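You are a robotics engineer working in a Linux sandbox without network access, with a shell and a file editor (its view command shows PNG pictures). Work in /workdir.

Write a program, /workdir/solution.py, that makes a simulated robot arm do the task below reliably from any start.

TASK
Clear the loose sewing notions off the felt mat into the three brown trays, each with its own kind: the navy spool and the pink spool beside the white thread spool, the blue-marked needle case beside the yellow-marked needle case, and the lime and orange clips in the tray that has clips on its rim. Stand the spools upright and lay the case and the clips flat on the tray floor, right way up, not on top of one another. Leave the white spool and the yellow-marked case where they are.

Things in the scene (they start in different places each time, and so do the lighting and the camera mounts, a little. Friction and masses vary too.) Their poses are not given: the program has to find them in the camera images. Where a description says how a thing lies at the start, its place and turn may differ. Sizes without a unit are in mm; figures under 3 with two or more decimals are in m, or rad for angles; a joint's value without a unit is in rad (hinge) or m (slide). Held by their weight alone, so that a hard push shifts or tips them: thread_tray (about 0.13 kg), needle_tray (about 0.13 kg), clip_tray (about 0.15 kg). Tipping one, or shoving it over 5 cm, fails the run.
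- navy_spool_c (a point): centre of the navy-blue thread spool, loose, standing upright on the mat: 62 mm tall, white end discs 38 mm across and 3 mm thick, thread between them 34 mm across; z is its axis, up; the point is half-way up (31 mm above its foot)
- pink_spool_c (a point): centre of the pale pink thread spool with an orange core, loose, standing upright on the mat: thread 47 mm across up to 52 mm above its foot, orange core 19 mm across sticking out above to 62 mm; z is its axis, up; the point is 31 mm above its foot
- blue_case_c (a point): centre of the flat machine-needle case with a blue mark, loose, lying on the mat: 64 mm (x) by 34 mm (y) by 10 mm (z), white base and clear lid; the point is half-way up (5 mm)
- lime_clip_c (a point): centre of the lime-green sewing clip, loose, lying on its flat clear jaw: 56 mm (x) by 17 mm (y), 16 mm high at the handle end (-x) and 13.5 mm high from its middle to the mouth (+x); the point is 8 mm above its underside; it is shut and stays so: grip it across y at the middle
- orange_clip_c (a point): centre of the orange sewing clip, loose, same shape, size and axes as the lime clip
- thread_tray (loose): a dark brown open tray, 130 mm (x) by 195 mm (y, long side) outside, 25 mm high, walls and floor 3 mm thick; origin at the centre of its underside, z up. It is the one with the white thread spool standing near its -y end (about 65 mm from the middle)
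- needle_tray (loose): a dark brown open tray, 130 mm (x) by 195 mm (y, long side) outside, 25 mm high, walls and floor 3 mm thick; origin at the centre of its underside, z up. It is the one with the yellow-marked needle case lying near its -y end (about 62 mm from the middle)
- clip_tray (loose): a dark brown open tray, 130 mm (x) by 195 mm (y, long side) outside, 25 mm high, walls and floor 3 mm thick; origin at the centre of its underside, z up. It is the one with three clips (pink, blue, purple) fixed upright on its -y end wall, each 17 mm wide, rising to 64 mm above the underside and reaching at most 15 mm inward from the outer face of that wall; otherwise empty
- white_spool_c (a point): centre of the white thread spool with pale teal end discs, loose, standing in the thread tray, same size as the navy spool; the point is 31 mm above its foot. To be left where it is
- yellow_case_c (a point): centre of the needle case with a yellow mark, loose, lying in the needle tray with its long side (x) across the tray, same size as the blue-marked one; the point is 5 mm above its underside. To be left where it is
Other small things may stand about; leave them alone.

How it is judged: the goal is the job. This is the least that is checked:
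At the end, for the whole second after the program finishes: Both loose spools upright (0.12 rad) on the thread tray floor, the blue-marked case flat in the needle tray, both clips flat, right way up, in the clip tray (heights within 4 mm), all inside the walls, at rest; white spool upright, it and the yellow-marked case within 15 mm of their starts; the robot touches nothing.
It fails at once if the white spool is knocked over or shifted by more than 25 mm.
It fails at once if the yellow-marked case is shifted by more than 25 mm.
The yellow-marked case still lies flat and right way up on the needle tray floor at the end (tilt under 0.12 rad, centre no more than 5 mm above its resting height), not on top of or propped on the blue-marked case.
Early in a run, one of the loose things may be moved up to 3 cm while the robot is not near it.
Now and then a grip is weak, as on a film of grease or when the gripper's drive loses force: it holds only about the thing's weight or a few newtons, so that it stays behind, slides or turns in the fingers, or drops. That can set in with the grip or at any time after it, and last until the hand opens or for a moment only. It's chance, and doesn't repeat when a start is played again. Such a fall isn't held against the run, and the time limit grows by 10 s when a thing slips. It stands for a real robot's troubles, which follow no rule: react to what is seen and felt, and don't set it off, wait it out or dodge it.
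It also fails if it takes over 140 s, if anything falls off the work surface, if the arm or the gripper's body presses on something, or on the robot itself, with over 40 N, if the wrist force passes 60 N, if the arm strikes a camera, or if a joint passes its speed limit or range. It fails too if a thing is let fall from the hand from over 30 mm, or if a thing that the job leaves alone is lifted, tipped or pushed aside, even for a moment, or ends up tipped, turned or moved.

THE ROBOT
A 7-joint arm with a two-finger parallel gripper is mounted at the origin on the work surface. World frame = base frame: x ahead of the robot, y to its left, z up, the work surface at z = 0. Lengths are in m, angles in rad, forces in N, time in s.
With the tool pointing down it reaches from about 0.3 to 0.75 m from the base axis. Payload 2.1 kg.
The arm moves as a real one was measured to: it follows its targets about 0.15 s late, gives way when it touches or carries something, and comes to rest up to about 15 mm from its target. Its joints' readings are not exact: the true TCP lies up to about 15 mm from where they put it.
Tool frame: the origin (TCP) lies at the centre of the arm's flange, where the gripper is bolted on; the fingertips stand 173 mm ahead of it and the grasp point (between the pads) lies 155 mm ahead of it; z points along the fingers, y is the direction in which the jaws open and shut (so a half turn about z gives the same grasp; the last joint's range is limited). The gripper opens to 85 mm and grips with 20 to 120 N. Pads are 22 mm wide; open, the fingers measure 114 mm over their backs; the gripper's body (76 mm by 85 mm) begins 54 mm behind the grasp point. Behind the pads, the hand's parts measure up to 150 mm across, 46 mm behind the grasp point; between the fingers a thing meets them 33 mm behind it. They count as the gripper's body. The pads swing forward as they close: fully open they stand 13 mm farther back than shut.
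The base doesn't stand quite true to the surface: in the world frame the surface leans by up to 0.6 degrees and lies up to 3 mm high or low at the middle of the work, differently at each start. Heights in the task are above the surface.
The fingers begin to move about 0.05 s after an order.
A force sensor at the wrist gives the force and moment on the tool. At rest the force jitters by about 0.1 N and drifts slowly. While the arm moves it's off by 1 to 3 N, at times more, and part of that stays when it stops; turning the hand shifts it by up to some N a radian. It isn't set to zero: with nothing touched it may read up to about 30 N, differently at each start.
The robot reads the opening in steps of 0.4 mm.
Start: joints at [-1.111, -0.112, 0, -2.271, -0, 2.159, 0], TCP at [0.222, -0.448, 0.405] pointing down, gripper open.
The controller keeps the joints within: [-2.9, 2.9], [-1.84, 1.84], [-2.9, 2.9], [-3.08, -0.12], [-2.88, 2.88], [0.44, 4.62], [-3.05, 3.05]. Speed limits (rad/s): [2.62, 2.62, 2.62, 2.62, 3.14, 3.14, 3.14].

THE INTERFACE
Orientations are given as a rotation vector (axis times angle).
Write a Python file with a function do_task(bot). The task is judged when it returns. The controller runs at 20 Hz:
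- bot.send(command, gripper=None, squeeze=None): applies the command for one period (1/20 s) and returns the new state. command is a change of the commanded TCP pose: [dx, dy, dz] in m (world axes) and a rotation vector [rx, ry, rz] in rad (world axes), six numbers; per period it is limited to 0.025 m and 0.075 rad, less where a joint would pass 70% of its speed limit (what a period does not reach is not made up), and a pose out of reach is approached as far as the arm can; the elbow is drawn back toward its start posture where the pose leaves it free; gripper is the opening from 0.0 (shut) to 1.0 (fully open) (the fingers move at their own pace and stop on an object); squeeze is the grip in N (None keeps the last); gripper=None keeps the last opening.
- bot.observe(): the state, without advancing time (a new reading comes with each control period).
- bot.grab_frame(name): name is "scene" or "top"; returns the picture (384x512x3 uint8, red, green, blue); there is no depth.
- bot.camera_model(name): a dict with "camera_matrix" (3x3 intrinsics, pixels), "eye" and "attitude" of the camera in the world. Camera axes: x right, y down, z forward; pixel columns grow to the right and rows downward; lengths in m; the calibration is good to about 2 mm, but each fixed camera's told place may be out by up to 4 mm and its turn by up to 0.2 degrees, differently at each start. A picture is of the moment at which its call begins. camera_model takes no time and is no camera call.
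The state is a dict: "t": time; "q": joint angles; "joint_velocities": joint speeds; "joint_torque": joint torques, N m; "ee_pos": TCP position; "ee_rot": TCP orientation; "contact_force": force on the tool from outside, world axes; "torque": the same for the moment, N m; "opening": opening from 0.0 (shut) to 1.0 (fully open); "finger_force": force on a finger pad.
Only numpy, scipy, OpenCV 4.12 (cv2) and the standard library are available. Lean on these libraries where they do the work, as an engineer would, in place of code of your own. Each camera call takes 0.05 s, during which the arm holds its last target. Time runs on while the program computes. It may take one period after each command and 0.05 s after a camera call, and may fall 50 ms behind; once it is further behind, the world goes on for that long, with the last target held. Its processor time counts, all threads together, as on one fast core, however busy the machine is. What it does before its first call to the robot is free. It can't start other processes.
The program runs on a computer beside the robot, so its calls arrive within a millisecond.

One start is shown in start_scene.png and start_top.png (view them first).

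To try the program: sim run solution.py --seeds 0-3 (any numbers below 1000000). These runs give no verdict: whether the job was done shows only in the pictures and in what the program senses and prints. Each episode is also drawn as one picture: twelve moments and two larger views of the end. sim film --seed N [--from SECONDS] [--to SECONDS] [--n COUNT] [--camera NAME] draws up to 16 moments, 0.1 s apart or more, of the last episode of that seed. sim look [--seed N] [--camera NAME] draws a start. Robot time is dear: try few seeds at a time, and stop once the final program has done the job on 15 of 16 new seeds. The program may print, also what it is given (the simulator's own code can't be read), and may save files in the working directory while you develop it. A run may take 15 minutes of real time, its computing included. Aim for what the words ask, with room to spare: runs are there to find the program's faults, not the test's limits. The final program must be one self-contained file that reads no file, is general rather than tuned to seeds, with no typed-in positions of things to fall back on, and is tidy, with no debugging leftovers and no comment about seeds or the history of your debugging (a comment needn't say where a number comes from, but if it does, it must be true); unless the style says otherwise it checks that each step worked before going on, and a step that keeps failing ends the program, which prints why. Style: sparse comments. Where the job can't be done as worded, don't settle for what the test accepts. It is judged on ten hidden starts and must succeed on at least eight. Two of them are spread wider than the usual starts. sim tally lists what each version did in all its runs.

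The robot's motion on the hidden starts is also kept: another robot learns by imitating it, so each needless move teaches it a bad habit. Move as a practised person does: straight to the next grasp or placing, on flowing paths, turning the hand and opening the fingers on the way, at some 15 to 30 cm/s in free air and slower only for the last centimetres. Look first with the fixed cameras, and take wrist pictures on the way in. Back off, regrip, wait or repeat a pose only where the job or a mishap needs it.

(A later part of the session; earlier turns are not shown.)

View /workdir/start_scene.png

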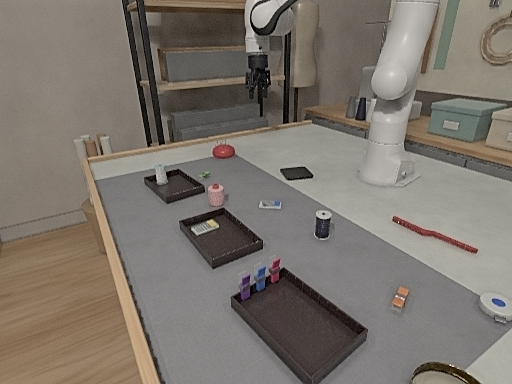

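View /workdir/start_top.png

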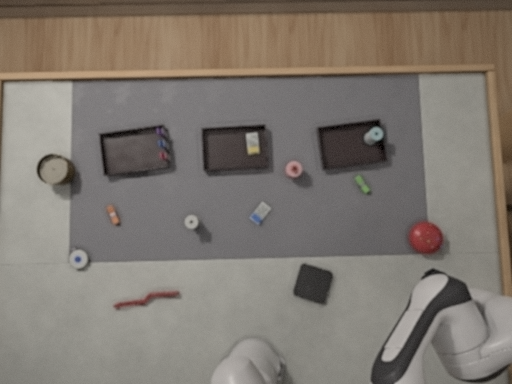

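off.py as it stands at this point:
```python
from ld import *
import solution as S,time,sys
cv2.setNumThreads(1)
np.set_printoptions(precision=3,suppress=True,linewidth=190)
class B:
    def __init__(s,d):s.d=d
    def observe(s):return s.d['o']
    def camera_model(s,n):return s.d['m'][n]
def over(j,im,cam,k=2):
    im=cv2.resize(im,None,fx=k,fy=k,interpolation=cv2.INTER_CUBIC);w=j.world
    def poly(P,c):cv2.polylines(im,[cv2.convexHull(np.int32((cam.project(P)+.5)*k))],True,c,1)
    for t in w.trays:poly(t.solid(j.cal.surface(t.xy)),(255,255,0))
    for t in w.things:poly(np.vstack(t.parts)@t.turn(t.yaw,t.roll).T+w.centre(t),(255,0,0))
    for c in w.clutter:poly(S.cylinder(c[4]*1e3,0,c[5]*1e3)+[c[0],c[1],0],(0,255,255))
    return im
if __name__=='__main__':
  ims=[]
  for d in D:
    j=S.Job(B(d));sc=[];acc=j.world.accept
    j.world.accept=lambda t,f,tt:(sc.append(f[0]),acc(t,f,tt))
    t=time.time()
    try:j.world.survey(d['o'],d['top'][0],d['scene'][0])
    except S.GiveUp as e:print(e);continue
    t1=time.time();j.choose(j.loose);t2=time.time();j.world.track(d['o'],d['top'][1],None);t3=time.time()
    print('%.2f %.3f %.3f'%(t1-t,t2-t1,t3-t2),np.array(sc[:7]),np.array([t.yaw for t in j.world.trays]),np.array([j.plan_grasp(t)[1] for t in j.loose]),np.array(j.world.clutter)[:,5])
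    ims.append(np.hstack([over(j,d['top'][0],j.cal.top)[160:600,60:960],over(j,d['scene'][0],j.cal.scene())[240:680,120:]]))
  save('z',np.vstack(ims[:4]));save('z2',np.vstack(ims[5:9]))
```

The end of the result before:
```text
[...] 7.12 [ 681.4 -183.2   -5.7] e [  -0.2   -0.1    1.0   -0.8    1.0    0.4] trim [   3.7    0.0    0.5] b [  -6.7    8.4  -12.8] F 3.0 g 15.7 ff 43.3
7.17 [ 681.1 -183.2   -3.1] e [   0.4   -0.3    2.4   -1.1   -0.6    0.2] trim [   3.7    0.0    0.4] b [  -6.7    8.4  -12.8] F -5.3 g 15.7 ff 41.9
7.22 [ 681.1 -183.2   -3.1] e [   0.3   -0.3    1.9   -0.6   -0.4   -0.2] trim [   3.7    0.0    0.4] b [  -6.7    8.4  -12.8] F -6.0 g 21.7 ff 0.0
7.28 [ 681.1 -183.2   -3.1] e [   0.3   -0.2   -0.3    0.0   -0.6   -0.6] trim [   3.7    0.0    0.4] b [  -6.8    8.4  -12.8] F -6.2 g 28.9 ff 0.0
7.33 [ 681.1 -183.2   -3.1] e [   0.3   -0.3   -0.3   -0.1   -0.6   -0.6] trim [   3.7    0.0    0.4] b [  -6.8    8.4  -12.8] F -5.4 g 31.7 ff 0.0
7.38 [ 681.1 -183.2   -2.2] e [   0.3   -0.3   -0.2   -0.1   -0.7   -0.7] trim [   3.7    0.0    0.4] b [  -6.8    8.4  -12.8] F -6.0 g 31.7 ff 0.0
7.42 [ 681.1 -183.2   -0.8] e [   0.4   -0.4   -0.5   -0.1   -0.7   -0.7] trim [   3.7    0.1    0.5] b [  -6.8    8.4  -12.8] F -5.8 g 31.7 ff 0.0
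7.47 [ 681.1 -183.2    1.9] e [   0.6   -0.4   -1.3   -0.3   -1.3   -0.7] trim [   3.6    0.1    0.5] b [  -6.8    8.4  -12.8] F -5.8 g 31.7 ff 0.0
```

View /workdir/pics/film_17_1.png

```bash
cd /workdir; cat > a9.py <<'E'
from off import *
d=pickle.load(open(sorted(glob.glob('d/r_*'))[-1],'rb'));d['o']=d['shots'][0][1]
j=S.Job(B(d));w=j.world;w.survey(d['o'],d['shots'][0][2],d['shots'][1][2]);print(np.array(w.clutter))
for n,o,im in d['shots'][2:]:
    if n=='top':
        j.cal.see_cap(im,o['q']);w.track(o,im,None);print('%.1f'%o['t'],[(t.kind,np.r_[t.xy,t.yaw]) for t in w.trays])
E
python3 a9.py
```

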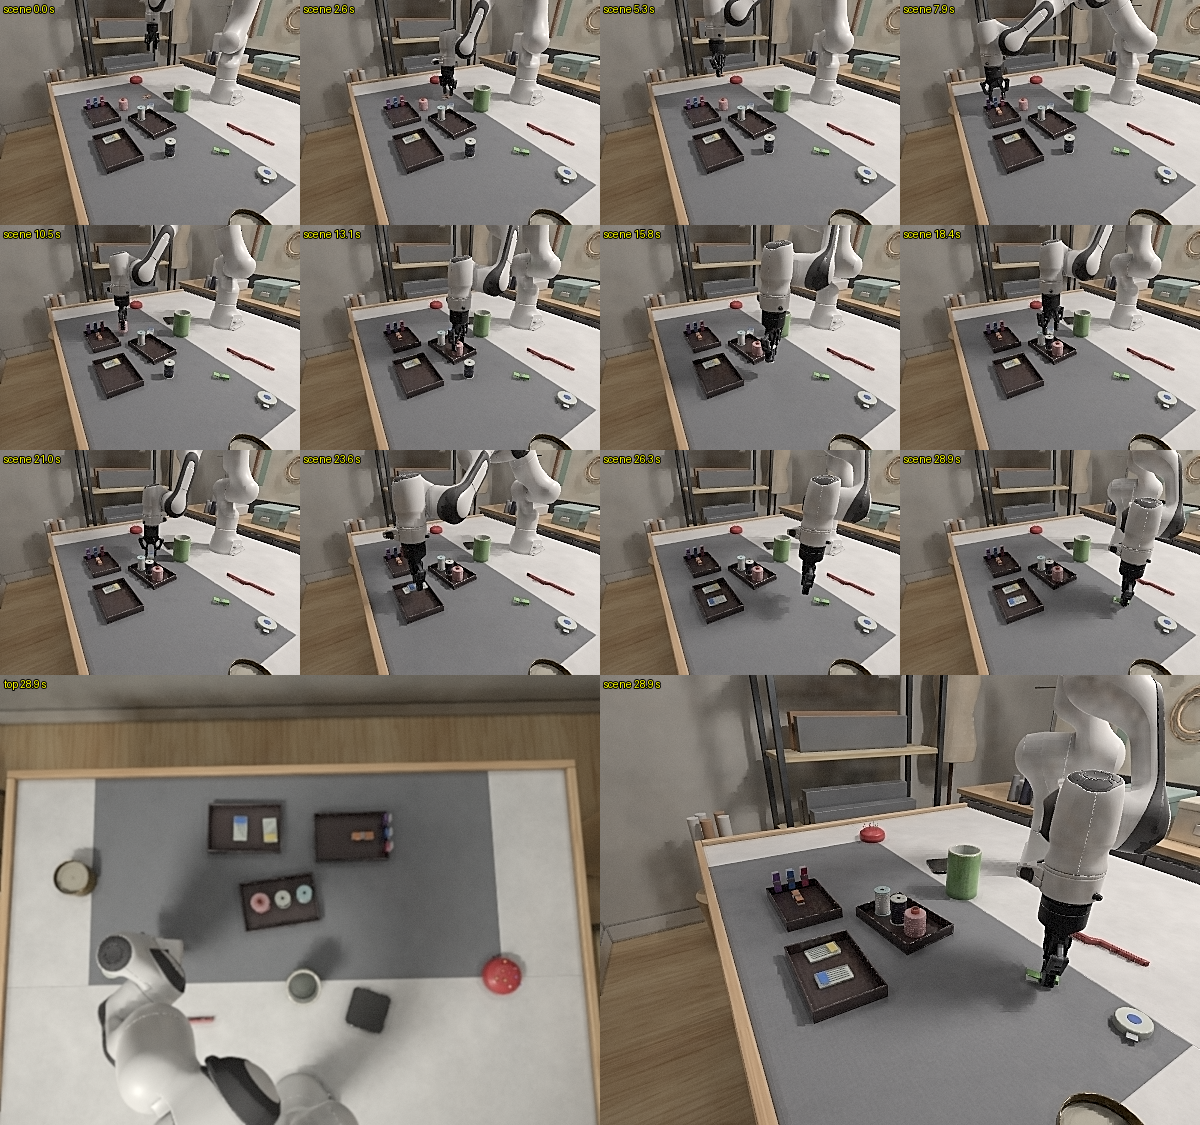

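```text
[[ 0.573  0.573  0.573  0.573  0.043  0.073]
 [ 0.305 -0.524  0.305 -0.524  0.057  0.028]
 [ 0.343  0.484  0.343  0.484  0.044  0.022]
 [ 0.289 -0.012  0.289 -0.012  0.04   0.133]
 [ 0.669 -0.085  0.669 -0.085  0.053  0.106]]
1.1 [('spool', array([0.508, 0.044, 0.133])), ('case', array([ 0.711,  0.132, -0.036])), ('clip', array([ 0.681, -0.15 ,  0.008]))]
1.7 [('spool', array([0.508, 0.044, 0.134])), ('case', array([ 0.712,  0.132, -0.036])), ('clip', array([ 0.681, -0.15 ,  0.008]))]
2.3 [('spool', array([0.508, 0.044, 0.134])), ('case', array([ 0.712,  0.132, -0.027])), ('clip', array([ 0.681, -0.15 ,  0.006]))]
4.9 [('spool', array([0.508, 0.044, 0.134])), ('case', array([ 0.712,  0.132, -0.027])), ('clip', array([ 0.681, -0.15 ,  0.006]))]
5.5 [('spool', array([0.508, 0.044, 0.134])), ('case', array([ 0.712,  0.132, -0.016])), ('clip', array([ 0.681, -0.15 ,  0.006]))]
6.1 [('spool', array([0.508, 0.044, 0.134])), ('case', array([ 0.712,  0.133, -0.016])), ('clip', array([ 0.681, -0.15 ,  0.006]))]
7.7 [('spool', array([0.508, 0.044, 0.134])), ('case', array([ 0.712,  0.133, -0.016])), ('clip', array([ 0.681, -0.15 ,  0.006]))]
8.3 [('spool', array([0.508, 0.044, 0.134])), ('case', array([ 0.713,  0.133, -0.016])), ('clip', array([ 0.681, -0.15 ,  0.006]))]
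8.9 [('spool', array([0.508, 0.044, 0.134])), ('case', array([ 0.712,  0.133, -0.016])), ('clip', array([ 0.681, -0.15 ,  0.006]))]
11.0 [('spool', array([0.508, 0.044, 0.134])), ('case', array([ 0.712,  0.133, -0.016])), ('clip', array([ 0.681, -0.15 ,  0.006]))]
11.6 [('spool', array([0.508, 0.044, 0.134])), ('case', array([ 0.712,  0.133, -0.016])), ('clip', array([ 0.674, -0.147,  0.006]))]
13.4 [('spool', array([0.508, 0.044, 0.134])), ('case', array([ 0.712,  0.133, -0.016])), ('clip', array([ 0.675, -0.147,  0.006]))]
14.0 [('spool', array([0.508, 0.044, 0.134])), ('case', array([ 0.712,  0.133, -0.016])), ('clip', array([ 0.675, -0.148,  0.006]))]
16.0 [('spool', array([0.508, 0.044, 0.134])), ('case', array([ 0.712,  0.133, -0.016])), ('clip', array([ 0.675, -0.149,  0.006]))]
16.6 [('spool', array([0.508, 0.044, 0.134])), ('case', array([ 0.712,  0.133, -0.016])), ('clip', array([ 0.675, -0.147,  0.006]))]
18.2 [('spool', array([0.508, 0.044, 0.134])), ('case', array([ 0.712,  0.133, -0.016])), ('clip', array([ 0.675, -0.147,  0.006]))]
18.8 [('spool', array([0.508, 0.044, 0.134])), ('case', array([ 0.713,  0.133, -0.019])), ('clip', array([ 0.675, -0.147,  0.006]))]
19.4 [('spool', array([0.508, 0.044, 0.134])), ('case', array([ 0.713,  0.133, -0.022])), ('clip', array([ 0.678, -0.15 ,  0.006]))]
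22.2 [('spool', array([0.508, 0.044, 0.134])), ('case', array([ 0.713,  0.133, -0.022])), ('clip', array([ 0.678, -0.15 ,  0.006]))]
22.8 [('spool', array([0.508, 0.044, 0.134])), ('case', array([ 0.713,  0.133, -0.022])), ('clip', array([ 0.678, -0.15 ,  0.006]))]
23.5 [('spool', array([0.508, 0.044, 0.134])), ('case', array([ 0.713,  0.133, -0.022])), ('clip', array([ 0.677, -0.15 ,  0.006]))]
25.3 [('spool', array([0.508, 0.044, 0.134])), ('case', array([ 0.713,  0.133, -0.022])), ('clip', array([ 0.676, -0.149, -0.001]))]
25.9 [('spool', array([0.508, 0.045, 0.133])), ('case', array([ 0.713,  0.133, -0.022])), ('clip', array([ 0.675, -0.148, -0.001]))]
26.5 [('spool', array([0.507, 0.046, 0.138])), ('case', array([ 0.702,  0.135, -0.022])), ('clip', array([ 0.675, -0.147, -0.001]))]
```

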